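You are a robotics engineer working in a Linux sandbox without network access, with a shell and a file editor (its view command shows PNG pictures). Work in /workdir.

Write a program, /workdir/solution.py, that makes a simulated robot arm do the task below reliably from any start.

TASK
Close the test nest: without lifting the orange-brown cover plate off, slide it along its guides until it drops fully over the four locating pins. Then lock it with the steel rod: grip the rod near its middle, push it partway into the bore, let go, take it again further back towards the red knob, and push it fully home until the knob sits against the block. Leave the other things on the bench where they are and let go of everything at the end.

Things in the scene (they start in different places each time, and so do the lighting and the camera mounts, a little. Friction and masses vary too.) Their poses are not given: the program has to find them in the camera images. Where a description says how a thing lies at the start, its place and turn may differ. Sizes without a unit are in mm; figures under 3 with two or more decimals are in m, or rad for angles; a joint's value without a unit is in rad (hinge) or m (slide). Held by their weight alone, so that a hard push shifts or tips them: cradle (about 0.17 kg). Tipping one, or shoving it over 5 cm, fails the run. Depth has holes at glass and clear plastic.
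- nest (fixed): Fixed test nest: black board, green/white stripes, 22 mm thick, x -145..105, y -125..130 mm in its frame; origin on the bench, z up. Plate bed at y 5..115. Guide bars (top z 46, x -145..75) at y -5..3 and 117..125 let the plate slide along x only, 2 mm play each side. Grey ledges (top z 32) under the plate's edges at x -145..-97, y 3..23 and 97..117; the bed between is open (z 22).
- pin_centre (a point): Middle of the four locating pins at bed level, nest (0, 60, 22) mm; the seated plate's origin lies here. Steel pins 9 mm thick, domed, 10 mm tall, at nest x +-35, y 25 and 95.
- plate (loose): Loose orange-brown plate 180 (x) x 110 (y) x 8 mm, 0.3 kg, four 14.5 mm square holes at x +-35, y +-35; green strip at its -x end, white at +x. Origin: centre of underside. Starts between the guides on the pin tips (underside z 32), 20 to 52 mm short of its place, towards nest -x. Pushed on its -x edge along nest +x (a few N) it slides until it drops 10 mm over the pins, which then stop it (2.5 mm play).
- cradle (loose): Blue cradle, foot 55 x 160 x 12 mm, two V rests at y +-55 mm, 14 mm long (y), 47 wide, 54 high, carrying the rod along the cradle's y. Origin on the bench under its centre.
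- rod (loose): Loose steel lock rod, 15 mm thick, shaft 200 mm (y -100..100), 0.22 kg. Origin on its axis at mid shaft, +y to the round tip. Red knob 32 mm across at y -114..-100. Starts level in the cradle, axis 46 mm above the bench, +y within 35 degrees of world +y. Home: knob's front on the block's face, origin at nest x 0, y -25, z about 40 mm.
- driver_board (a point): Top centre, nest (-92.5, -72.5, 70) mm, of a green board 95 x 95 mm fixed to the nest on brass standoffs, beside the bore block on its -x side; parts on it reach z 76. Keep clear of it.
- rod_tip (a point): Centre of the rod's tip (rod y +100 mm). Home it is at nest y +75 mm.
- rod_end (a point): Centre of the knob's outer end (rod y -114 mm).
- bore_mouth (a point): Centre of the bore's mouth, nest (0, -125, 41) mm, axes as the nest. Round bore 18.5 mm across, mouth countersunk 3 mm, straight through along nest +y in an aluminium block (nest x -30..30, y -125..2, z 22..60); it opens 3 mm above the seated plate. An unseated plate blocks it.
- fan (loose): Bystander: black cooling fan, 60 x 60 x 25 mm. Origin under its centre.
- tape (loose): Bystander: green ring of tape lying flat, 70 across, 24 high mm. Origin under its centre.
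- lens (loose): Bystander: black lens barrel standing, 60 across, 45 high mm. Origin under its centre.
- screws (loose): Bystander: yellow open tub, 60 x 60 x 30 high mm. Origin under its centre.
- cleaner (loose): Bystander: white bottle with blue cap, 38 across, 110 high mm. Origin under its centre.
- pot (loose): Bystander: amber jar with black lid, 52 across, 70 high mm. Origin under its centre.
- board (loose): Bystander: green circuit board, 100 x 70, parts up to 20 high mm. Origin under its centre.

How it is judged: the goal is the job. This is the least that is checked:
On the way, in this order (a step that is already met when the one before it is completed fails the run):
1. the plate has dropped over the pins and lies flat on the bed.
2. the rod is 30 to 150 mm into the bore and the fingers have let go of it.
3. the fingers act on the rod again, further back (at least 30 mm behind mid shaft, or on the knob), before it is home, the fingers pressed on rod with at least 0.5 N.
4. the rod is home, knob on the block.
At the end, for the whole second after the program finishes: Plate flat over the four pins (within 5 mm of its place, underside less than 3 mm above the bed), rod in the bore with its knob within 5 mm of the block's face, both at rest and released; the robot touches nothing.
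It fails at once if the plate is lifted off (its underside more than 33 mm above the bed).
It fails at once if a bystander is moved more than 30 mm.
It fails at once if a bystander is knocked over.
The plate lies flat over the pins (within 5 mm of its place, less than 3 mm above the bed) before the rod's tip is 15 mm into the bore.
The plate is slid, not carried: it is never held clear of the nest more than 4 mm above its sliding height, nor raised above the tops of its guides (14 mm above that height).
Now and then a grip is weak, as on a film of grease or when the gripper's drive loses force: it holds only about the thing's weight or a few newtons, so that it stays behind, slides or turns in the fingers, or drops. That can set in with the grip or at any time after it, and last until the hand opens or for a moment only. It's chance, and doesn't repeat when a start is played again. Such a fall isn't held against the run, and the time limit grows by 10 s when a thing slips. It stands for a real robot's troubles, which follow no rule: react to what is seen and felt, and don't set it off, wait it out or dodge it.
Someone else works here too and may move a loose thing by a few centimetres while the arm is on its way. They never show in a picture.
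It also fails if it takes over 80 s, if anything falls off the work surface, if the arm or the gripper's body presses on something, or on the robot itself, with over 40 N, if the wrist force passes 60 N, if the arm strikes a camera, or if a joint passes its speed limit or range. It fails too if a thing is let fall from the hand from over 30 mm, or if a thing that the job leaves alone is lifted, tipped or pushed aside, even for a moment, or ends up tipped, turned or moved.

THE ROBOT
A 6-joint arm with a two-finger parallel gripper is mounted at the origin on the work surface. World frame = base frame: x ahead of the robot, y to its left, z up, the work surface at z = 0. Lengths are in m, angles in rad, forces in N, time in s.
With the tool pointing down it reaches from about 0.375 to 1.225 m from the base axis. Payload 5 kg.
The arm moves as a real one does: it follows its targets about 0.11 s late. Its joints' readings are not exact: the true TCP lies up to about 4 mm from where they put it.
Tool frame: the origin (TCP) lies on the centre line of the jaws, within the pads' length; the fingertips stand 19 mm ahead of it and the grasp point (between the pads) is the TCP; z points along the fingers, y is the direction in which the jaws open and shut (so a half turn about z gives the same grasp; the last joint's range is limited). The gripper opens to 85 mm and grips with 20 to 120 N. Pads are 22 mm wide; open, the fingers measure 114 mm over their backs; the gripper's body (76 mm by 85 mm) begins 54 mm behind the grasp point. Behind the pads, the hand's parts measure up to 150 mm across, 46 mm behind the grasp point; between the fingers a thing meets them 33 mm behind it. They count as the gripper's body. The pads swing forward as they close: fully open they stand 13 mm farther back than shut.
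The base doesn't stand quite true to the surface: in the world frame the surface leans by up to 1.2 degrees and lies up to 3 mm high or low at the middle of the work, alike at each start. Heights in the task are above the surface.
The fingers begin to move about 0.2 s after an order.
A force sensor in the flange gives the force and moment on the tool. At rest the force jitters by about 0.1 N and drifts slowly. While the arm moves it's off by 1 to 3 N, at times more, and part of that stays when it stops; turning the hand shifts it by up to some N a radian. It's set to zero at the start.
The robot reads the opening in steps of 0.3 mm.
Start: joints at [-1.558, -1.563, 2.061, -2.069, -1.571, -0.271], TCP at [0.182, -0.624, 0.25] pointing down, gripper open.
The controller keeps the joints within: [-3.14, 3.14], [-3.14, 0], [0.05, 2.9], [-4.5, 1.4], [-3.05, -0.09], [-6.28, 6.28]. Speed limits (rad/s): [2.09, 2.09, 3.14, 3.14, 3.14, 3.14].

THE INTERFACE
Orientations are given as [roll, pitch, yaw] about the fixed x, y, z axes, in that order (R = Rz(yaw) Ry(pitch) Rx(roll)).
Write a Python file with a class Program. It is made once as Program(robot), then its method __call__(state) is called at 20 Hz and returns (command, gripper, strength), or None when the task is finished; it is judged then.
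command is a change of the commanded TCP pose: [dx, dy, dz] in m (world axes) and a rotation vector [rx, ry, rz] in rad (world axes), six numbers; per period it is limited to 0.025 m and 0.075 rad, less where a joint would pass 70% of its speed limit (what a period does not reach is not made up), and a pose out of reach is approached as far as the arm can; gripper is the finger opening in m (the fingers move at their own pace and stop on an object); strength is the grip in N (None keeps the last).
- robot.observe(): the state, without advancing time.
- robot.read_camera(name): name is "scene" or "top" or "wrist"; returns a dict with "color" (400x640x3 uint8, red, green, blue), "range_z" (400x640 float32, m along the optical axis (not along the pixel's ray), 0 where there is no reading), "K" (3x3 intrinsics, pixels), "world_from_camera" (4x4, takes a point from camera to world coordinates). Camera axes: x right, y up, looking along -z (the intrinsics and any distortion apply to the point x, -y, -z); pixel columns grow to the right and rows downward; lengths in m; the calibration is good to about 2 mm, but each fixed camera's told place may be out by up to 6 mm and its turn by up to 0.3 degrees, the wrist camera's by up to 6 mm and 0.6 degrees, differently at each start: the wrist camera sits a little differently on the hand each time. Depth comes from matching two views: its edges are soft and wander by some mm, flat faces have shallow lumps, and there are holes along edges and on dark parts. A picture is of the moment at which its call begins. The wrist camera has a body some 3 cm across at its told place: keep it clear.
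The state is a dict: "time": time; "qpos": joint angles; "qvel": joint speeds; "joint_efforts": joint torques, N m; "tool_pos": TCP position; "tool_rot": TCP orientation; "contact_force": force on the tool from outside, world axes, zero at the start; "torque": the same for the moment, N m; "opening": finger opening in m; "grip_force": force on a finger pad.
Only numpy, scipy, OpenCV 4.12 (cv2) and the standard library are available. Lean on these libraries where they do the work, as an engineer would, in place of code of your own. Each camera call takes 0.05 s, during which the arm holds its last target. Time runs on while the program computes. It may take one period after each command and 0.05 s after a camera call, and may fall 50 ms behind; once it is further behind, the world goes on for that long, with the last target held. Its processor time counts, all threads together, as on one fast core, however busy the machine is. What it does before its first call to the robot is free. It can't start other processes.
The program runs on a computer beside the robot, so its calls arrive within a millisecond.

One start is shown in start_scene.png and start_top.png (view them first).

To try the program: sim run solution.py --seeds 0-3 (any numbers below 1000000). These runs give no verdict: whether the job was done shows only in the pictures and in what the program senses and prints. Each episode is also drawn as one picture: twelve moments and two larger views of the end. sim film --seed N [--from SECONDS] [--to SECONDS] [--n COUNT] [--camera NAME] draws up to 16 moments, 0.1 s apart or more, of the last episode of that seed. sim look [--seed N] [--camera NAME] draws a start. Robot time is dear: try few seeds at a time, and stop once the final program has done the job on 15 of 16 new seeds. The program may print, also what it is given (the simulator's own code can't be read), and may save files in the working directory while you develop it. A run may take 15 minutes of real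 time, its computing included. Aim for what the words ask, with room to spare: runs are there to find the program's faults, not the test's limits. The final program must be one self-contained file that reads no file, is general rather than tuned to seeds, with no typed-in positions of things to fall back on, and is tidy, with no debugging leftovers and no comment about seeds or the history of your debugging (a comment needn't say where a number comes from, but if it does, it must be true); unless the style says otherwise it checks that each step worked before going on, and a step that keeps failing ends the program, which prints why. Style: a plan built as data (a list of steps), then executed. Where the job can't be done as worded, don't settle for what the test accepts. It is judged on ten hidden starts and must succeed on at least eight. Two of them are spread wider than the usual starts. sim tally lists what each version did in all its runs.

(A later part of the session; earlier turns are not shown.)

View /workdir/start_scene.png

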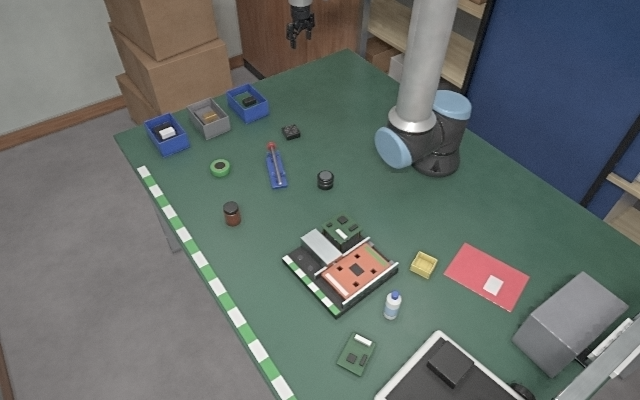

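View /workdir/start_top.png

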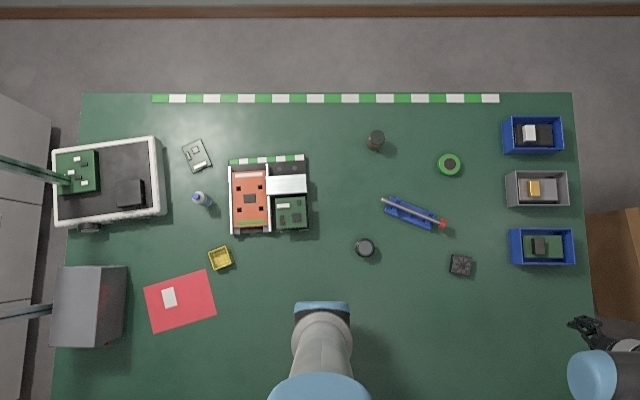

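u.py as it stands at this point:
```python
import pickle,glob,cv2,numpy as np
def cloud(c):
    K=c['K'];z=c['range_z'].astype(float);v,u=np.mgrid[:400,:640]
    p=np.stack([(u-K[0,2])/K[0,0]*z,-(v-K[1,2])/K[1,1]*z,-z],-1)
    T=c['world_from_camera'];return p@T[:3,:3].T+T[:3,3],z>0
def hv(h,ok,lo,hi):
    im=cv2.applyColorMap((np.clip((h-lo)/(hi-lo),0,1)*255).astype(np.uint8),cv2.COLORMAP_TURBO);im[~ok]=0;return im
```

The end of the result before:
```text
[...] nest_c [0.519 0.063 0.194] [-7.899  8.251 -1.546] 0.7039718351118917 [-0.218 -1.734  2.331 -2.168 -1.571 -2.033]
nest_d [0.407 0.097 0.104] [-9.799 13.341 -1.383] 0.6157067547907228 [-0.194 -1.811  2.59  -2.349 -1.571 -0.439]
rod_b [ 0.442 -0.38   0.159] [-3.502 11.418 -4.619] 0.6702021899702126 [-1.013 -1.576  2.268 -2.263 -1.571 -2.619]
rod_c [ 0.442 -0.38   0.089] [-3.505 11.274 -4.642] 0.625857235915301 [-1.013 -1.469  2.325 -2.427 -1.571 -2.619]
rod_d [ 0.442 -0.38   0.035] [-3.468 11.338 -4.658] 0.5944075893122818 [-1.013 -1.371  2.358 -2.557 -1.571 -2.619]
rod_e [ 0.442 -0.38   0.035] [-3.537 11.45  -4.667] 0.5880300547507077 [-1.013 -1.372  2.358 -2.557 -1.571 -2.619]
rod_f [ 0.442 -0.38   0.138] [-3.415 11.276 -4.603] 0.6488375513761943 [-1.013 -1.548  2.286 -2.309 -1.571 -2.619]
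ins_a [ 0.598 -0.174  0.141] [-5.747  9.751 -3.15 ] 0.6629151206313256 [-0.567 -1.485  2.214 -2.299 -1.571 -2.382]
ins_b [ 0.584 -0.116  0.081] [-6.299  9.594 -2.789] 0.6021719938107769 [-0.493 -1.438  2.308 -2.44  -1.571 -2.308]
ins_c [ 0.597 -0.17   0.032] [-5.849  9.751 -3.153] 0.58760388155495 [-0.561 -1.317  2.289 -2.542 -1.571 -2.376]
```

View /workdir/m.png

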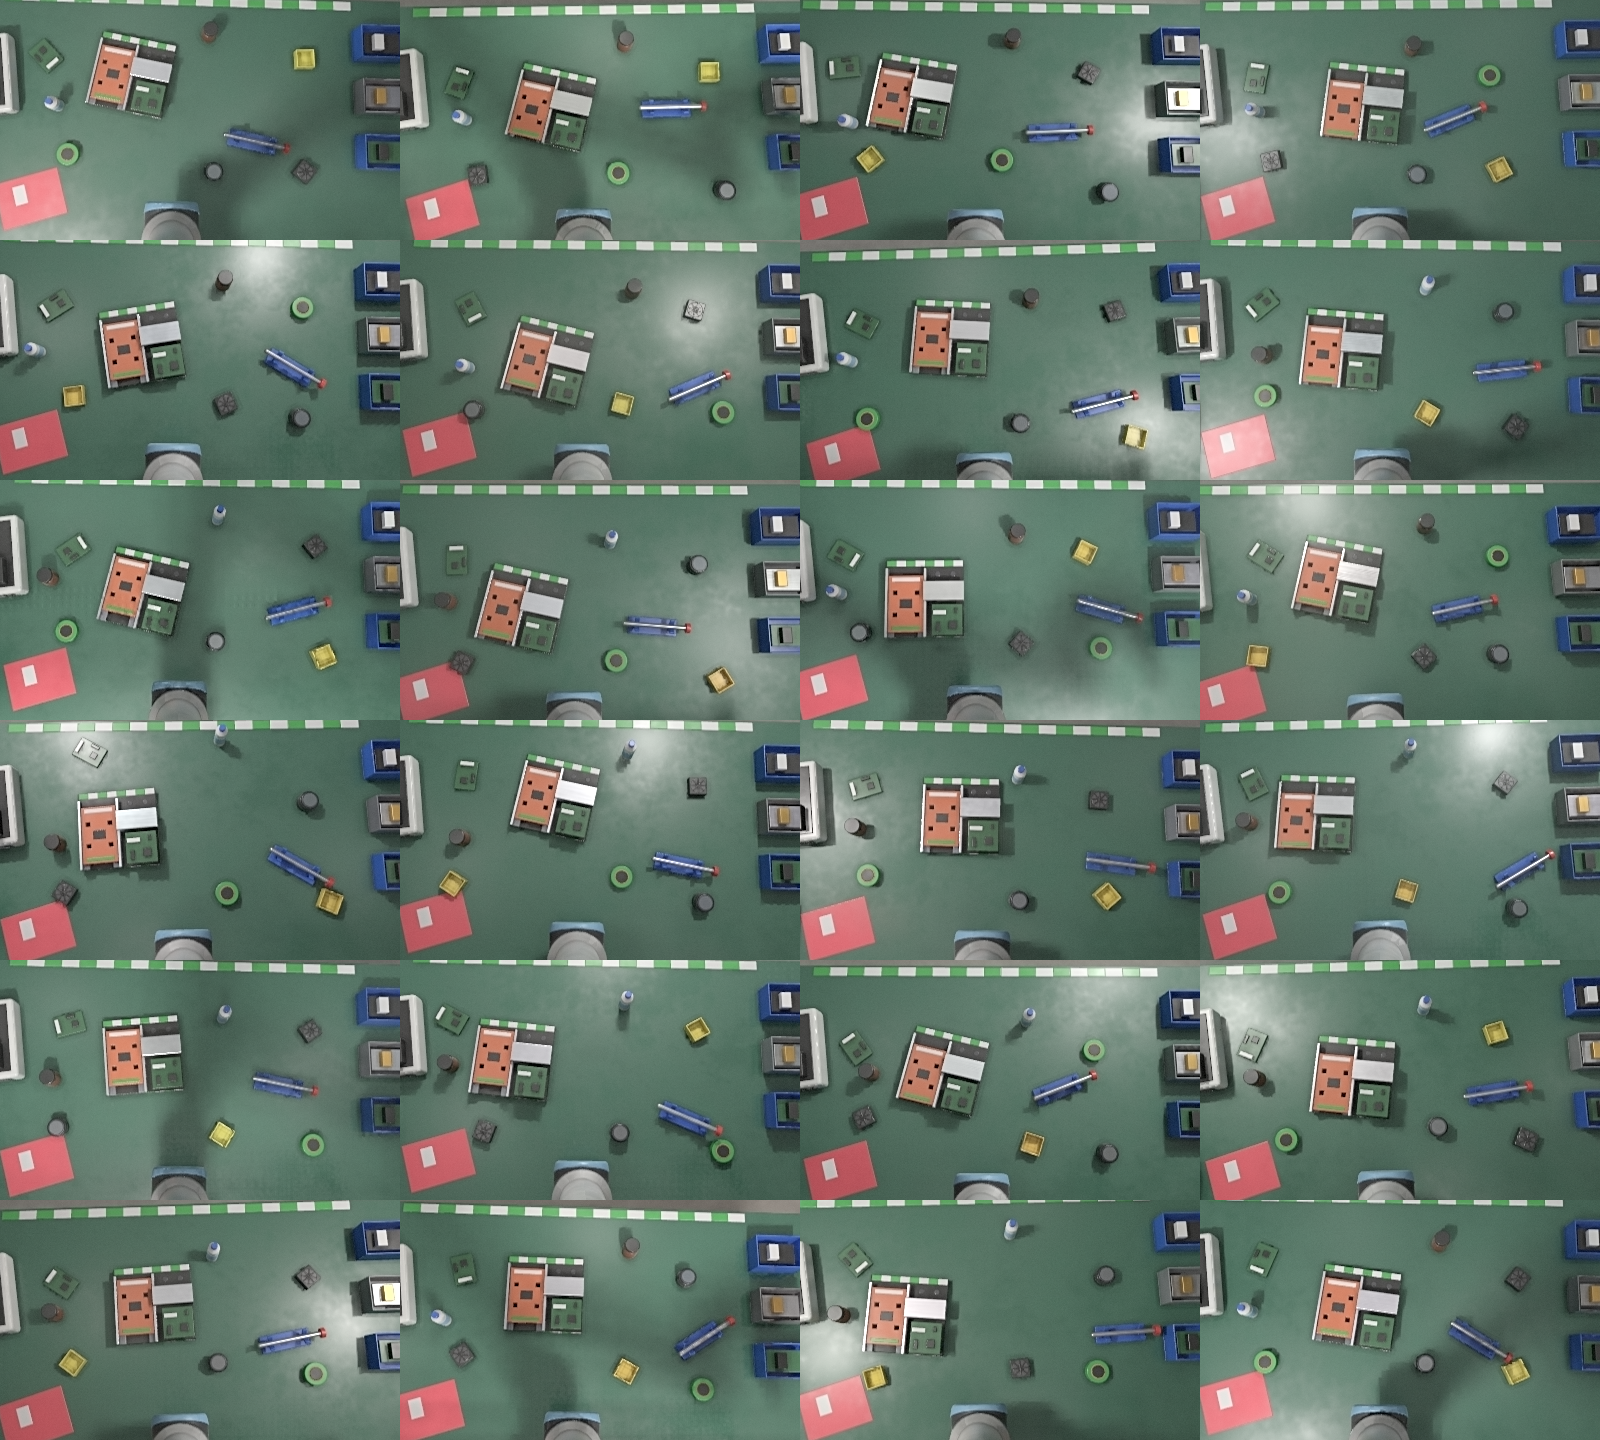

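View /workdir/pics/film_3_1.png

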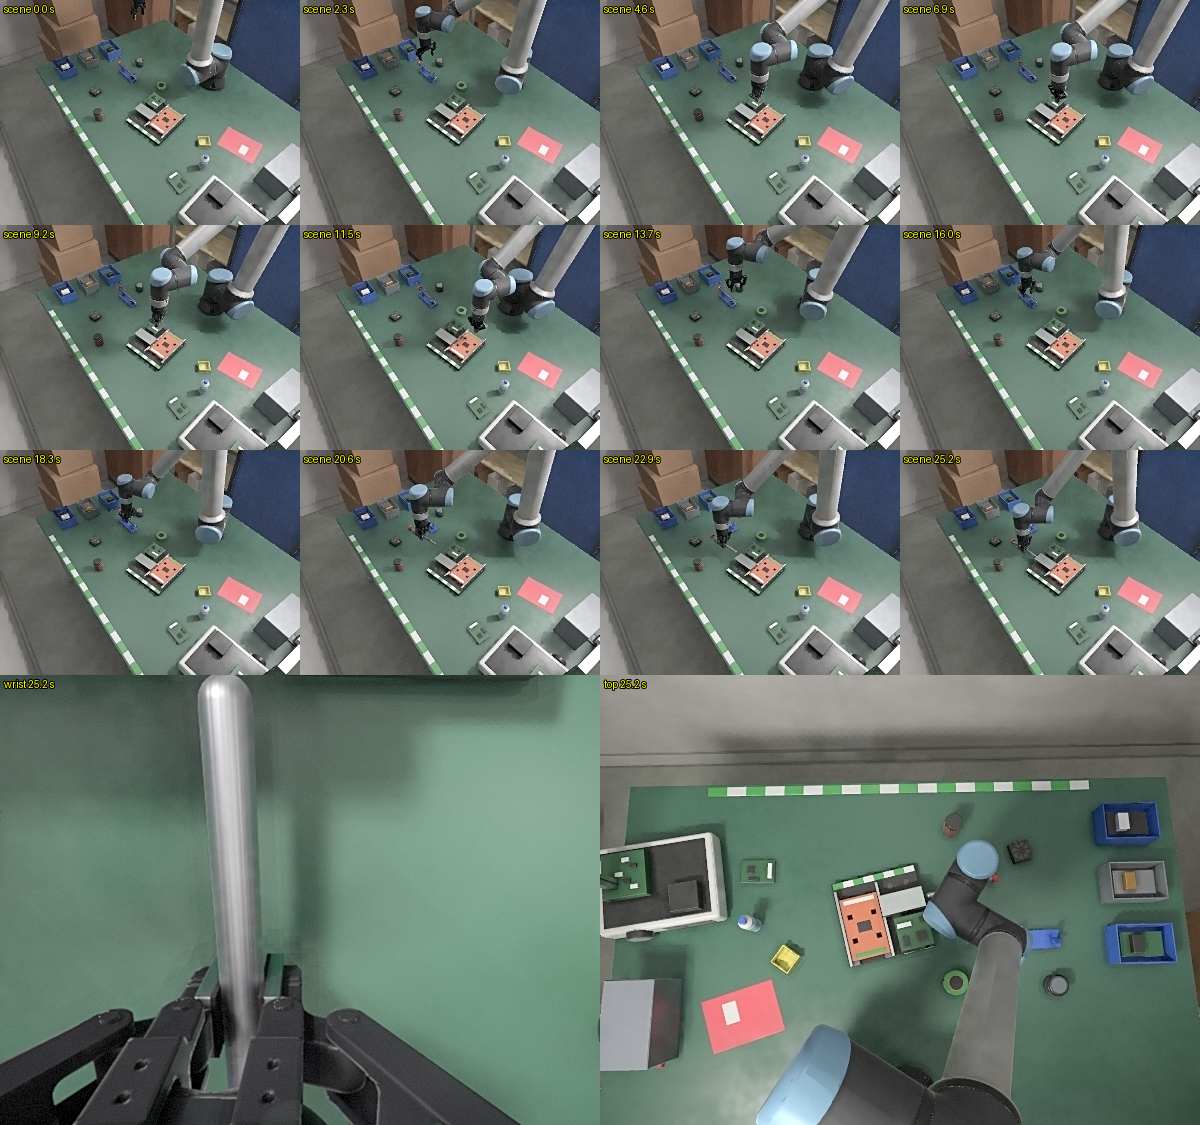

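```bash
cd /workdir; mkdir -p looks; time (for s in $(seq 1 160); do f=$(sim look --seed $s --camera top | awk '{print $2}'); mv $f looks/$s.png; done); rm -f pics/look_*
cat > a3.py <<'E'
from u import *
D=pickle.load(open(sorted(glob.glob('d/p1*'))[-1],'rb'));c=D['top'];K=c['K'];T=c['world_from_camera'];k,N,Q=D['coarse']
res=.002
def samp(im,X,Y):
    p=(np.stack([X,Y,X*0+.04],-1)-T[:3,3])@T[:3,:3]
    return cv2.remap(im,(K[0,2]+K[0,0]*p[...,0]/-p[...,2]).astype('f4'),(K[1,2]-K[0,0]*p[...,1]/-p[...,2]).astype('f4'),cv2.INTER_LINEAR)
ref=c['color'][...,::-1].copy()
def tmpl(N,R,yaw):
    a,b=np.mgrid[-R:R+1,-R:R+1]*res;d=N[3]-yaw
    x=a*np.cos(yaw)+b*np.sin(yaw);y=-a*np.sin(yaw)+b*np.cos(yaw)
    return samp(ref,N[1]+a*np.cos(d)-b*np.sin(d),N[2]+a*np.sin(d)+b*np.cos(d))
Y=np.radians(np.arange(-24,25,1.));TN=[tmpl(N,70,y) for y in Y]
X,Yy=np.mgrid[.25:.85:res,-.56:.4:res]
out=[]
for s in range(1,161):
    o=samp(cv2.imread(f'looks/{s}.png'),X,Yy)
    r=[cv2.minMaxLoc(cv2.matchTemplate(o[:,170:],t,cv2.TM_CCOEFF_NORMED)) for t in TN];i=np.argmax([q[1] for q in r]);l=r[i][3]
    n=np.array([.25+(l[1]+70)*res,-.56+(l[0]+240)*res]);yaw=Y[i]
    f=o.astype(float);m=((f[...,0]>1.35*f[...,1])&(f[...,0]>70)).astype('u1');m=cv2.morphologyEx(m,cv2.MORPH_CLOSE,np.ones((13,13)))
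    m[:,250:]=0
    _,L,S,_=cv2.connectedComponentsWithStats(m);j=1+np.argmax(S[1:,4]);pts=np.c_[X[L==j],Yy[L==j]]
    (cx,cy),(w,h),a=cv2.minAreaRect((pts*1000).astype('f4'));a=np.radians(a if w<h else a+90);a=(a+np.pi/2)%np.pi-np.pi/2
    d=np.array([cx,cy])/1000-n;loc=np.array([d[0]*np.cos(yaw)+d[1]*np.sin(yaw),-d[0]*np.sin(yaw)+d[1]*np.cos(yaw)])*1000
    ry=a-yaw;ax=np.array([-np.sin(ry),np.cos(ry)]);bx=np.array([np.cos(ry),np.sin(ry)])
    P=np.array([loc+sg*55*ax+u*bx+v*ax for sg in(-1,1) for u in np.linspace(-23.5,23.5,20) for v in(-7,7)])
    hit=P[(abs(P[:,0])<20)&(P[:,1]>-125-224)]
    out.append((s,*n,yaw,cx,cy,a,*loc,ry))
    if len(hit): print(s,n.round(3),round(np.degrees(yaw)),loc.round(),round(np.degrees(ry)),(round(w),round(h)),'dist',(-125-hit[:,1].max()).round(),'x',hit[:,0].min().round(),hit[:,0].max().round())
out=np.array(out);np.save('lay.npy',out);np.set_printoptions(precision=3,suppress=True);print(out.min(0),out.max(0))
E
python3 a3.py
```

```text
11 [0.594 0.092] -12 [  39. -366.] 12 (152, 56) dist 182.0 x 3.0 20.0
13 [0.606 0.056] -6 [ -59. -283.] 27 (51, 149) dist 190.0 x -18.0 -10.0
28 [0.582 0.118] -13 [ -10. -373.] 33 (51, 154) dist 195.0 x -19.0 -17.0
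139 [0.69  0.042] -14 [  11. -334.] -15 (151, 60) dist 143.0 x -0.0 19.0
145 [0.538 0.102] -9 [ -32. -396.] 4 (155, 54) dist 207.0 x -19.0 -12.0
[   1.       0.482    0.004   -0.279  347.435 -447.807   -1.571 -363.716
 -713.386   -1.763] [ 160.       0.708    0.258    0.279  619.382 -204.       1.268   92.434
 -255.569    1.25 ]

real	3m4.858s
user	0m4.340s
sys	0m1.022s
```

```bash
cd /workdir; cat > part1.py <<'E'
"""Close the test nest: slide the cover plate over its pins, then lock it with the rod.

The top camera finds the nest and the rod roughly; the wrist camera measures each thing from
close by just before it is touched. PLAN, at the end of the file, lists the steps. Every step
checks its own result and names the step to go back to if that check fails.

Poses are 4x4 matrices in the world frame; lengths are in m.
"""
from collections import Counter, deque, namedtuple

import cv2
import numpy as np
from scipy.optimize import least_squares
from scipy.spatial import cKDTree
from scipy.spatial.transform import Rotation

MM = 1e-3
DT = 0.05

# Nest, in its own frame. NEST_BOXES are (x0, x1, y0, y1, top) in mm, lowest first.
NEST_BOXES = [(-145, 105, -125, 130, 22), (-125, 55, 5, 115, 40), (-145, 75, -5, 3, 46),
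              (-145, 75, 117, 125, 46), (-30, 30, -125, 2, 60), (-140, -45, -120, -25, 71)]
BED_Z, BED_Y = 22 * MM, 60 * MM
SEATED_EDGE_X, SEATED_TOP_Z = -90 * MM, 30 * MM
BLOCK_CENTRE, BLOCK_HALF = np.array([0, -61.5]) * MM, np.array([30, 63.5]) * MM
BLOCK_TOP = 60 * MM
FACE_Y, BORE_Z = -125 * MM, 41 * MM
BORE_PLAY, COUNTERSINK = 3.5 * MM, 3 * MM

# Rod, in its own frame.
ROD_RADIUS, ROD_HALF = 7.5 * MM, 100 * MM
KNOB_RADIUS, KNOB_LENGTH = 16 * MM, 14 * MM
KNOB_Y = -ROD_HALF - KNOB_LENGTH / 2

# Hand, in the tool frame.
PAD_HALF, FINGERTIP, FINGER_THICKNESS, FULL_OPEN = 11 * MM, 19 * MM, 15 * MM, 85 * MM

# How the job is done.
TRAVEL_Z = 160 * MM                            # TCP height that clears everything on the bench
SHAFT_GRIP_Y = -10 * MM                        # close to the rod's balance point
KNOB_GRIP_Y = -ROD_HALF - PAD_HALF - 3 * MM    # keeps the pads off the block when the rod is home
STAND_OFF = 8 * MM                             # tip to block before the rod goes in
PARTWAY = 80 * MM                              # depth at which the rod is let go
SHAFT_FORCE, KNOB_FORCE = 60.0, 40.0


class StepFailed(Exception):
    """A step did not work; `resume` overrides the step that the plan goes back to."""

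    def __init__(self, why, resume=None):
        super().__init__(why)
        self.resume = resume


# ---------------------------------------------------------------- geometry

def pose(position=(0, 0, 0), rpy=(0, 0, 0)):
    T = np.eye(4)
    T[:3, :3] = Rotation.from_euler("xyz", rpy).as_matrix()
    T[:3, 3] = position
    return T


def hand_down(position, yaw):
    """Tool pointing down, with the camera's side (tool x) towards `yaw`."""
    return pose(position, (np.pi, 0, yaw))


def apply(T, points):
    return np.asarray(points) @ T[:3, :3].T + T[:3, 3]


def local(T, points):
    return (np.asarray(points) - T[:3, 3]) @ T[:3, :3]


def shifted(T, offset):
    return pose(offset) @ T


def unit(v):
    return v / np.linalg.norm(v)


def frame_along(origin, y_axis, up):
    """Frame with the given y axis and its z as close to `up` as that allows."""
    y = unit(y_axis)
    x = unit(np.cross(y, up))
    T = np.eye(4)
    T[:3] = np.column_stack([x, y, np.cross(x, y), origin])
    return T


def rod_gap(a, b):
    """The most that either end of the rod differs between two poses."""
    ends = [(0, -ROD_HALF, 0), (0, ROD_HALF, 0)]
    return np.linalg.norm(apply(a, ends) - apply(b, ends), axis=1).max()


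def blend(a, b):
    """Returns (path over 0..1, turn); yaw stays in -90..270 degrees so the wrist never winds up."""
    def angles(T):
        rpy = Rotation.from_matrix(T[:3, :3]).as_euler("xyz")
        return (rpy + (0, np.pi, np.pi / 2)) % (2 * np.pi) - (0, np.pi, np.pi / 2)

    ra, rb = angles(a), angles(b)
    return (lambda s: pose(a[:3, 3] + s * (b[:3, 3] - a[:3, 3]), ra + s * (rb - ra)),
            np.linalg.norm(rb - ra))


# ---------------------------------------------------------------- perception

class View:
    """One picture as world points. For the wrist camera, `hand` marks the robot's own pixels."""

    def __init__(self, picture, tool=None, mount_error=np.zeros(3)):
        self.color, self.K, self.tool = picture["color"], picture["K"], tool
        self.camera = picture["world_from_camera"].copy()
        if tool is not None:
            self.camera[:3, 3] -= tool[:3, :3] @ mount_error
        depth = picture["range_z"]
        v, u = np.indices(depth.shape)
        K = self.K
        self.rays = np.dstack([(u - K[0, 2]) / K[0, 0], (K[1, 2] - v) / K[1, 1],
                               -np.ones(depth.shape)]) @ self.camera[:3, :3].T
        self.points = self.camera[:3, 3] + self.rays * depth[..., None]
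        self.valid = depth > 0
        self.hand = np.zeros_like(self.valid)
        if tool is not None:
            p = local(tool, self.points)
            near = self.valid & (p[..., 2] < FINGERTIP) & (p[..., 0] < 25 * MM)
            self.hand = cv2.dilate(near.astype(np.uint8), np.ones((9, 9))) > 0
        self.scene = self.valid & ~self.hand

    def on_plane(self, pixels, frame, height):
        """Where the rays of (u, v) pixels meet the plane z = height of `frame`, in that frame."""
        rays = self.rays[pixels[:, 1], pixels[:, 0]] @ frame[:3, :3]
        eye = local(frame, self.camera[:3, 3])
        return eye + rays * ((height - eye[2]) / rays[:, 2:])

    def covers(self, points):
        """Which world points lie in the picture and are not hidden by the hand."""
        p = local(self.camera, points)
        u = np.rint(self.K[0, 2] - self.K[0, 0] * p[:, 0] / p[:, 2]).astype(int)
        v = np.rint(self.K[1, 2] + self.K[1, 1] * p[:, 1] / p[:, 2]).astype(int)
        rows, cols = self.hand.shape
        inside = (p[:, 2] < 0) & (u >= 0) & (u < cols) & (v >= 0) & (v < rows)
        inside[inside] = ~self.hand[v[inside], u[inside]]
        return inside


def blobs(mask, min_area):
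    """Masks of the connected regions, largest first."""
    _, labels, stats, _ = cv2.connectedComponentsWithStats(mask.astype(np.uint8))
    areas = stats[1:, cv2.CC_STAT_AREA]
    return [labels == i + 1 for i in np.argsort(-areas) if areas[i] >= min_area]


def fit_bench(view, guess):
    """The bench's plane as a frame whose y is as near to the guess's y as possible."""
    p = local(guess, view.points[::3, ::3][view.scene[::3, ::3]])
    p = p[abs(p[:, 2]) < 20 * MM]
    if len(p) < 500:
        raise StepFailed("too little of the bench is in view")
    design = np.column_stack([p[:, :2], np.ones(len(p))])
    keep = abs(p[:, 2] - np.median(p[:, 2])) < 12 * MM
    for _ in range(6):
        k = np.linalg.lstsq(design[keep], p[keep, 2], rcond=None)[0]
        error = p[:, 2] - design @ k
        keep = abs(error) < 2.5 * error[keep].std()
    return guess @ frame_along((0, 0, k[2]), np.array([0, 1, k[1]]), np.array([-k[0], -k[1], 1]))


def height_map(points, corner, shape, cell):
    """Mean height per cell (rows along x), 0 where nothing was seen."""
    index = np.rint((points[:, :2] - corner) / cell).astype(int)
    inside = ((index >= 0) & (index < shape)).all(axis=1) & (abs(points[:, 2] - 0.06) < 0.08)
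    flat = np.ravel_multi_index(index[inside].T, shape)

    def gather(weights):
        total = np.bincount(flat, weights, np.prod(shape)).reshape(shape)
        return cv2.GaussianBlur(total.astype(np.float32), (0, 0), 0.7)

    return gather(points[inside, 2]) / (gather(None) + 1e-3)


def match_nest(view, bench):
    """Rough nest pose: its stepped shape matched against the height map of the whole bench."""
    cell, corner, reach = 5 * MM, np.array([0.1, -0.7]), 44
    heights = height_map(local(bench, view.points[view.scene]), corner, (190, 280), cell)
    a, b = np.mgrid[-reach:reach + 1, -reach:reach + 1] * cell / MM
    matches = []
    for yaw in np.radians(np.arange(-180, 180, 4)):
        x, y = a * np.cos(yaw) + b * np.sin(yaw), b * np.cos(yaw) - a * np.sin(yaw)
        model = np.zeros(a.shape, np.float32)
        for x0, x1, y0, y1, top in NEST_BOXES:
            model[(x > x0) & (x < x1) & (y > y0) & (y < y1)] = top * MM
        mask = ((abs(x + 20) < 140) & (abs(y) < 145)).astype(np.float32)
        cost, _, at, _ = cv2.minMaxLoc(cv2.matchTemplate(heights, model, cv2.TM_SQDIFF, mask=mask))
        matches.append((cost / mask.sum(), yaw, at[::-1]))
    cost, yaw, at = min(matches)
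    if cost > (15 * MM) ** 2:
        raise StepFailed("nothing on the bench has the shape of the nest")
    return bench @ pose((*(corner + (np.array(at) + reach) * cell), 0), (0, 0, yaw))


def fit_nest(view, guess, keep_yaw=False):
    """Exact nest pose from the bench's plane and the outline of the bore block's top."""
    frame = fit_bench(view, guess)
    p = local(frame, view.points)
    top = (view.scene & (abs(p[..., 2] - BLOCK_TOP) < 6 * MM)
           & (abs(p[..., :2] - BLOCK_CENTRE) < BLOCK_HALF + 25 * MM).all(axis=2))
    solid = cv2.morphologyEx(cv2.medianBlur(top.astype(np.uint8), 5), cv2.MORPH_OPEN,
                             np.ones((9, 9)))
    regions = blobs(solid, 3000)
    if not regions:
        raise StepFailed("the bore block is not in view")
    height = np.median(p[regions[0] & top, 2])
    contours, _ = cv2.findContours(regions[0].astype(np.uint8), cv2.RETR_EXTERNAL,
                                   cv2.CHAIN_APPROX_NONE)
    outline = contours[0][:, 0]
    hidden = cv2.dilate(view.hand.astype(np.uint8), np.ones((9, 9)),
                        borderType=cv2.BORDER_CONSTANT, borderValue=1)
    edge = view.on_plane(outline[hidden[outline[:, 1], outline[:, 0]] == 0], frame, height)

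    def correction(k):
        return pose((k[0], k[1], height - BLOCK_TOP), (0, 0, 0 if keep_yaw else k[2]))

    def outside(k):
        """Distance outside the block's outline; k[3] is the inset that soft edges cause."""
        q = local(correction(k), edge)[:, :2]
        return (abs(q - BLOCK_CENTRE) - BLOCK_HALF).max(axis=1) + k[3]

    fit = least_squares(outside, np.zeros(4), loss="soft_l1", f_scale=0.5 * MM)
    if np.percentile(abs(fit.fun), 80) > 1.5 * MM or abs(fit.x[3]) > 2.5 * MM:
        raise StepFailed("the outline seen is not that of the bore block")
    return frame @ correction(fit.x)


def measure_mount_error(view):
    """Where the wrist camera sees the shut pads, less where they are, in the tool frame."""
    p = local(view.tool, view.points)
    near = view.valid & (abs(p - (PAD_HALF, 0, 0)) < np.array([16, 22, 8]) * MM).all(axis=2)
    if near.sum() < 200:
        raise StepFailed("the wrist camera does not see the fingers")
    side = near & (abs(p[..., 0] - np.percentile(p[near, 0], 85)) < 1.5 * MM)
    x = np.median(p[side, 0])
    y = np.percentile(p[side, 1], [5, 95]).mean()
    pads = view.valid & (abs(p - (x, y, 10 * MM)) < np.array([5, 5, 25]) * MM).all(axis=2)
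    pads = blobs(cv2.medianBlur(pads.astype(np.uint8), 3), 1)[0]
    columns = np.flatnonzero(pads.any(axis=0))
    rays = view.rays[pads.argmax(axis=0)[columns], columns] @ view.tool[:3, :3]
    eye = local(view.tool, view.camera[:3, 3])
    tip = np.percentile(eye[2] + rays[:, 2] * (x - eye[0]) / rays[:, 0], 70)
    return np.array([x - PAD_HALF, y, tip - FINGERTIP])


def measure_plate(view, nest):
    """The plate's -x edge and the height of its top, in the nest frame."""
    p = local(nest, view.points[view.scene])
    p = p[(abs(p[:, 1] - BED_Y) < 28 * MM) & (abs(p[:, 0] + 50 * MM) < 145 * MM)
          & (abs(p[:, 2] - 37 * MM) < 11 * MM)]
    if len(p) < 2000:
        raise StepFailed("the plate is not between its guides")
    slope = np.polyfit(p[:, 0], p[:, 2], 1)
    face = p[abs(p[:, 2] - np.polyval(slope, p[:, 0])) < 1.5 * MM]
    edge = np.percentile(face[:, 0], 0.3)
    return edge, np.polyval(np.polyfit(face[:, 0], face[:, 2], 1), [edge, edge + 180 * MM]).max()


def fit_cylinder(points, frame, radius, span, keep_direction=False):
    """Moves `frame` sideways until its y axis is that of the cylinder seen from above over `span`.

    Returns the new frame and the points on the cylinder, in that frame.
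    """
    up = frame[:3, 2]
    for gate in (5 * MM, 2 * MM):
        p = local(frame, points)
        p = p[(p[:, 1] > span[0]) & (p[:, 1] < span[1]) & (p[:, 2] > 0.35 * radius)
              & (abs(np.hypot(p[:, 0], p[:, 2]) - radius) < gate)]
        if len(p) < 60:
            return None, None
        q = p[::len(p) // 1500 + 1]
        lever = q[:, 1] * (not keep_direction)
        k = least_squares(lambda k: np.hypot(q[:, 0] - k[0] - k[2] * lever,
                                             q[:, 2] - k[1] - k[3] * lever) - radius,
                          np.zeros(4), loss="soft_l1", f_scale=0.4 * MM).x
        frame = frame_along(apply(frame, (k[0], 0, k[1])), frame[:3, :3] @ (k[2], 1, k[3]), up)
    p = local(frame, points)
    return frame, p[(abs(np.hypot(p[:, 0], p[:, 2]) - radius) < 1.5 * MM) & (p[:, 2] > 0)]


def find_knobs(view, bench):
    """World points of each red thing that stands above the bench and is no larger than the knob."""
    hue, saturation, _ = cv2.split(cv2.cvtColor(view.color, cv2.COLOR_RGB2HSV))
    height = local(bench, view.points)[..., 2]
    red = view.scene & ((hue < 4) | (hue > 172)) & (saturation > 110) & (abs(height - 0.07) < 0.058)
    found = []
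    for region in blobs(cv2.dilate(red.astype(np.uint8), np.ones((3, 3))), 25):
        points = view.points[region & red]
        if 12 * MM < np.ptp(np.percentile(points[:, :2], [5, 95], axis=0), axis=0).max() < 45 * MM:
            found.append(points)
    return found


def trace_rod(view, bench):
    """Rough rod pose (or None) and the knob's points: the best ridge running out from a knob."""
    cell, reach = 2.5 * MM, 90
    points = local(bench, view.points[view.scene])
    yaws = np.radians(np.arange(0, 360, 1.0))
    along = np.column_stack([np.cos(yaws), np.sin(yaws)])
    across = along[:, ::-1] * (-1, 1)
    stations = np.arange(25, 195, 5) * MM
    best_score, best = 3.5 * MM, (None, None)
    for knob in find_knobs(view, bench):
        centre = np.median(local(bench, knob), axis=0)[:2]
        heights = height_map(points, centre - reach * cell, (2 * reach + 1,) * 2, cell)

        def profile(side):
            at = (along[:, None] * stations[:, None] + across[:, None] * side) / cell + reach
            return cv2.remap(heights, at[..., ::-1].astype(np.float32), None, cv2.INTER_LINEAR)

        crest = profile(0)
        ridge = np.clip(crest - np.maximum(profile(-15 * MM), profile(15 * MM)), 0, 10 * MM)
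        scores = cv2.blur(ridge.mean(axis=1), (1, 3)).ravel()
        i = np.flatnonzero(scores > 0.97 * scores.max())
        i = i[len(i) // 2]
        if scores[i] > best_score:
            on = ridge[i] > 0.5 * ridge[i].max()
            line = np.column_stack([stations[on], crest[i, on]]) / MM
            ds, dz, s0, z0 = cv2.fitLine(line, cv2.DIST_L1, 0, 0.01, 0.01).ravel()
            z = z0 * MM + (-KNOB_Y - s0 * MM) * dz / ds - ROD_RADIUS
            rod = frame_along((*(centre - KNOB_Y * along[i]), z), np.array([*along[i], dz / ds]),
                              (0, 0, 1))
            best_score, best = scores[i], (bench @ rod, knob)
    return best


def knob_middle(knob_surface):
    return np.percentile(knob_surface[:, 1], [4, 96]).mean()


def fit_rod(view, bench):
    """Exact pose of a rod that lies in the open, or None."""
    rod, knob = trace_rod(view, bench)
    if rod is None:
        return None
    rod, _ = fit_cylinder(view.points[view.scene], rod, ROD_RADIUS, (-88 * MM, 85 * MM))
    if rod is None:
        return None
    p = local(rod, knob)
    rim = p[abs(np.hypot(p[:, 0], p[:, 2]) - KNOB_RADIUS) < 2.5 * MM]
    return rod @ pose((0, knob_middle(rim) - KNOB_Y, 0)) if len(rim) > 30 else None


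def fit_knob_at_bore(view, nest):
    """Centre of the knob in the nest frame, or None if it is not in line with the bore."""
    for knob in find_knobs(view, nest):
        p = local(nest, knob)
        x, y, _ = np.median(p, axis=0)
        if abs(x) < 30 * MM and y < FACE_Y:
            guess = nest @ pose((x, y, np.percentile(p[:, 2], 90) - KNOB_RADIUS))
            frame, rim = fit_cylinder(knob, guess, KNOB_RADIUS, (-KNOB_LENGTH, KNOB_LENGTH), True)
            if frame is not None:
                return local(nest, apply(frame, (0, knob_middle(rim), 0)))
    return None


def fit_held_rod(view, held):
    """The rod's pose in the tool frame, or None; `held` is what it was last known to be."""
    p = local(view.tool, view.points[view.valid])
    p = p[(abs(p - np.array([75, 0, 0]) * MM) < np.array([55, 12, 45]) * MM).all(axis=1)]
    crest = p[abs(p[:, 1]) < 2.5 * MM]
    if len(crest) < 200:
        return None
    dx, dz, x0, z0 = cv2.fitLine(crest[:, ::2] / MM, cv2.DIST_L1, 0, 0.01, 0.01).ravel()
    slope = dz / dx
    at_pads = (0, 0, (z0 - x0 * slope) * MM + ROD_RADIUS * np.hypot(1, slope))
    axis, shaft = fit_cylinder(p, frame_along(at_pads, np.array([1, 0, slope]), (0, 0, -1)),
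                               ROD_RADIUS, (20 * MM, 90 * MM))
    if axis is None or len(shaft) < 1000 or abs(axis[2, 3]) > FINGERTIP:
        return None
    end = np.percentile(shaft[:, 1], 99.5)
    tip_in_view = view.covers(apply(view.tool @ axis, [(0, end + 6 * MM, ROD_RADIUS)]))[0]
    grip_y = ROD_HALF - end - 2 * MM if tip_in_view else local(held, (0, 0, 0))[1]
    return axis @ pose((0, -grip_y, 0))

E
cat > t1.py <<'E'
from part1 import *
import pickle,glob,time
np.set_printoptions(precision=2,suppress=True,linewidth=200)
def sh(T): return None if T is None else np.r_[T[:3,3]*1000,Rotation.from_matrix(T[:3,:3]).as_euler('xyz',degrees=True)]
D=pickle.load(open(sorted(glob.glob('d/p1*'))[-1],'rb'))
for f in sorted(glob.glob('d/start*')):
    t=time.time();v=View(pickle.load(open(f,'rb'))['top']);b=fit_bench(v,np.eye(4));N=match_nest(v,b);print(sh(b),sh(N),sh(trace_rod(v,b)[0]),time.time()-t)
v=View(D['top']);b=fit_bench(v,np.eye(4));N=match_nest(v,b)
def V(n,e=np.zeros(3)): return View(D[n],pose(D[n]['st']['tool_pos'],D[n]['st']['tool_rot']),e)
for n in 'abcd': e=measure_mount_error(V('nest_'+n));print(e*1000)
for n in ['nest_a','nest_b','nest_c','ins_b']:
    try:
        t=time.time();F=fit_nest(V(n,e),N);print(n,sh(F),apply(F,(0,-.125,.041))*1000,time.time()-t)
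    except StepFailed as x: print(n,x)
F=fit_nest(V('nest_b',e),N)
for n in 'acd':print(np.array(measure_plate(V('nest_'+n,e),F))*1000)
for n in 'ab':
    t=time.time();print(sh(trace_rod(V('rod_'+n,e),b)[0]),sh(fit_rod(V('rod_'+n,e),b)),time.time()-t)
held=np.linalg.inv(V('rod_d').tool)@fit_rod(V('rod_b',e),b);print(sh(held))
for n in['rod_e','rod_f','ins_a','ins_b','ins_c']:
    t=time.time();print(n,sh(fit_held_rod(V(n,e),held)),time.time()-t)
cnt=[]
for s in range(1,161):
    h,sa,_=cv2.split(cv2.cvtColor(cv2.imread(f'looks/{s}.png'),cv2.COLOR_BGR2HSV));m=(((h<4)|(h>172))&(sa>110))[120:320,235:520]
    cnt.append([int((r&m).sum()) for r in blobs(cv2.dilate(m.astype('u1'),np.ones((3,3))),25)])
print(cnt)
E
python3 t1.py
```

```text
[ 0.    0.    0.74  0.43 -0.17 -0.  ] [570.    59.99   2.84   0.45  -0.07 -12.  ] [ 416.43 -341.52   40.19    0.73    0.03  -25.  ] 0.2961556911468506
[ 0.    0.   -6.07  0.68  0.09  0.  ] [540.    65.01  -6.18   0.68  -0.05  12.  ] [ 438.61 -369.24   31.04    0.47    0.07    2.  ] 0.2765522003173828
[-2.44 -2.94 -5.68]
[-2.58 -2.86 -5.41]
[-2.5  -2.94 -5.56]
[-2.48 -2.74 -5.6 ]
nest_a [539.35  62.95  -7.08   0.9    0.04  12.84] [567.3  -59.54  31.94] 0.02794194221496582
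nest_b [538.58  63.05  -7.21   0.88   0.36  13.02] [567.11 -59.29  31.87] 0.027107715606689453
nest_c [537.29  63.38  -7.09   0.56   0.33  13.19] [566.13 -58.65  32.68] 0.02610492706298828
ins_b the outline seen is not that of the bore block
[-130.14   40.33]
[-131.49   39.73]
[-130.76   38.77]
[ 442.74 -375.28   35.25    1.06    0.07    2.  ] [ 442.73 -375.33   35.71    1.03    0.06    2.74] 0.07508707046508789
[ 440.39 -371.04   35.36    0.62    0.06    3.  ] [ 441.24 -375.49   35.69    0.58    0.06    2.82] 0.06968140602111816
[   4.52   -0.6    -1.08 -179.42   -0.06   89.18]
rod_e [   4.54   -0.42   -0.9  -179.28    0.     89.49] 0.04394340515136719
rod_f [   4.54   -0.31   -0.85 -179.15    0.01   89.38] 0.04209184646606445
ins_a [   4.54   -0.27   -0.79 -179.08    0.01   89.34] 0.043955326080322266
ins_b [   4.54   -0.34   -0.95 -179.22    0.01   89.43] 0.04426908493041992
ins_c [   4.54   -0.34   -0.92 -179.19    0.     89.46] 0.044771671295166016
[[36, 9, 8, 8], [24, 10, 10, 10], [32, 8, 9], [27], [32, 10, 8], [18], [28, 10, 8, 9, 8], [14, 8], [26, 10, 9], [20], [], [12, 9, 7], [26], [28, 10, 10, 9, 9], [], [17, 8, 8, 9], [30], [26, 9, 8], [15], [12], [26], [33, 11, 9], [17, 8, 9], [29], [7], [17], [25, 9, 9], [16, 10, 9, 9, 9], [37, 10, 9, 9, 9], [23], [26, 11, 9], [42], [22, 10, 8], [], [], [], [47, 11, 11, 9, 10], [], [15, 9, 9], [38], [], [], [32, 11, 8], [34, 9, 9], [34, 9], [11, 9, 6], [29, 10, 10, 6, 9], [41, 11, 11], [29], [17, 9, 10, 8], [35, 10], [18, 9, 8], [23, 11, 9], [16], [17], [35, 9], [25], [22], [32], [20], [24, 11], [19], [19], [44, 8], [16], [13], [41, 8], [4], [12], [4], [], [30], [15, 12, 11, 11, 10], [35, 13, 11, 10], [11, 10, 9], [17, 10], [29], [39, 12, 10, 10, 10], [], [23, 10, 9], [], [18, 11, 10], [8], [18], [18], [32], [31, 11], [27, 10, 9, 9, 9], [26], [5], [28, 9], [25], [20], [26, 8], [9, 9], [16], [15], [], [41], [17], [13, 12], [], [33, 11], [16, 9], [32, 8], [28], [13], [36, 9, 9], [7, 7], [22, 9, 8], [14, 11, 9, 9], [28], [25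], [24, 12, 12, 11, 9], [35], [], [18, 12, 9], [36], [31, 9], [14, 10, 9], [21], [22], [41, 8], [26, 9, 10, 9], [24], [30, 10, 10, 9, 8], [30], [11, 9], [8, 11, 8], [30, 9, 8, 9], [17, 8], [35], [30], [21, 10, 10, 10], [28], [32, 9], [11, 10, 9], [27], [17], [28, 10, 10, 9], [31, 10, 8, 9], [26], [5], [22], [30, 9], [36], [18, 9, 9], [16, 13, 10, 10, 9], [14, 8, 9], [28, 10, 9], [15], [21, 10, 9], [5], [11, 10, 10, 9], [16, 9], [19, 8], [34, 9, 9], [36], [24, 10, 10], []]
```

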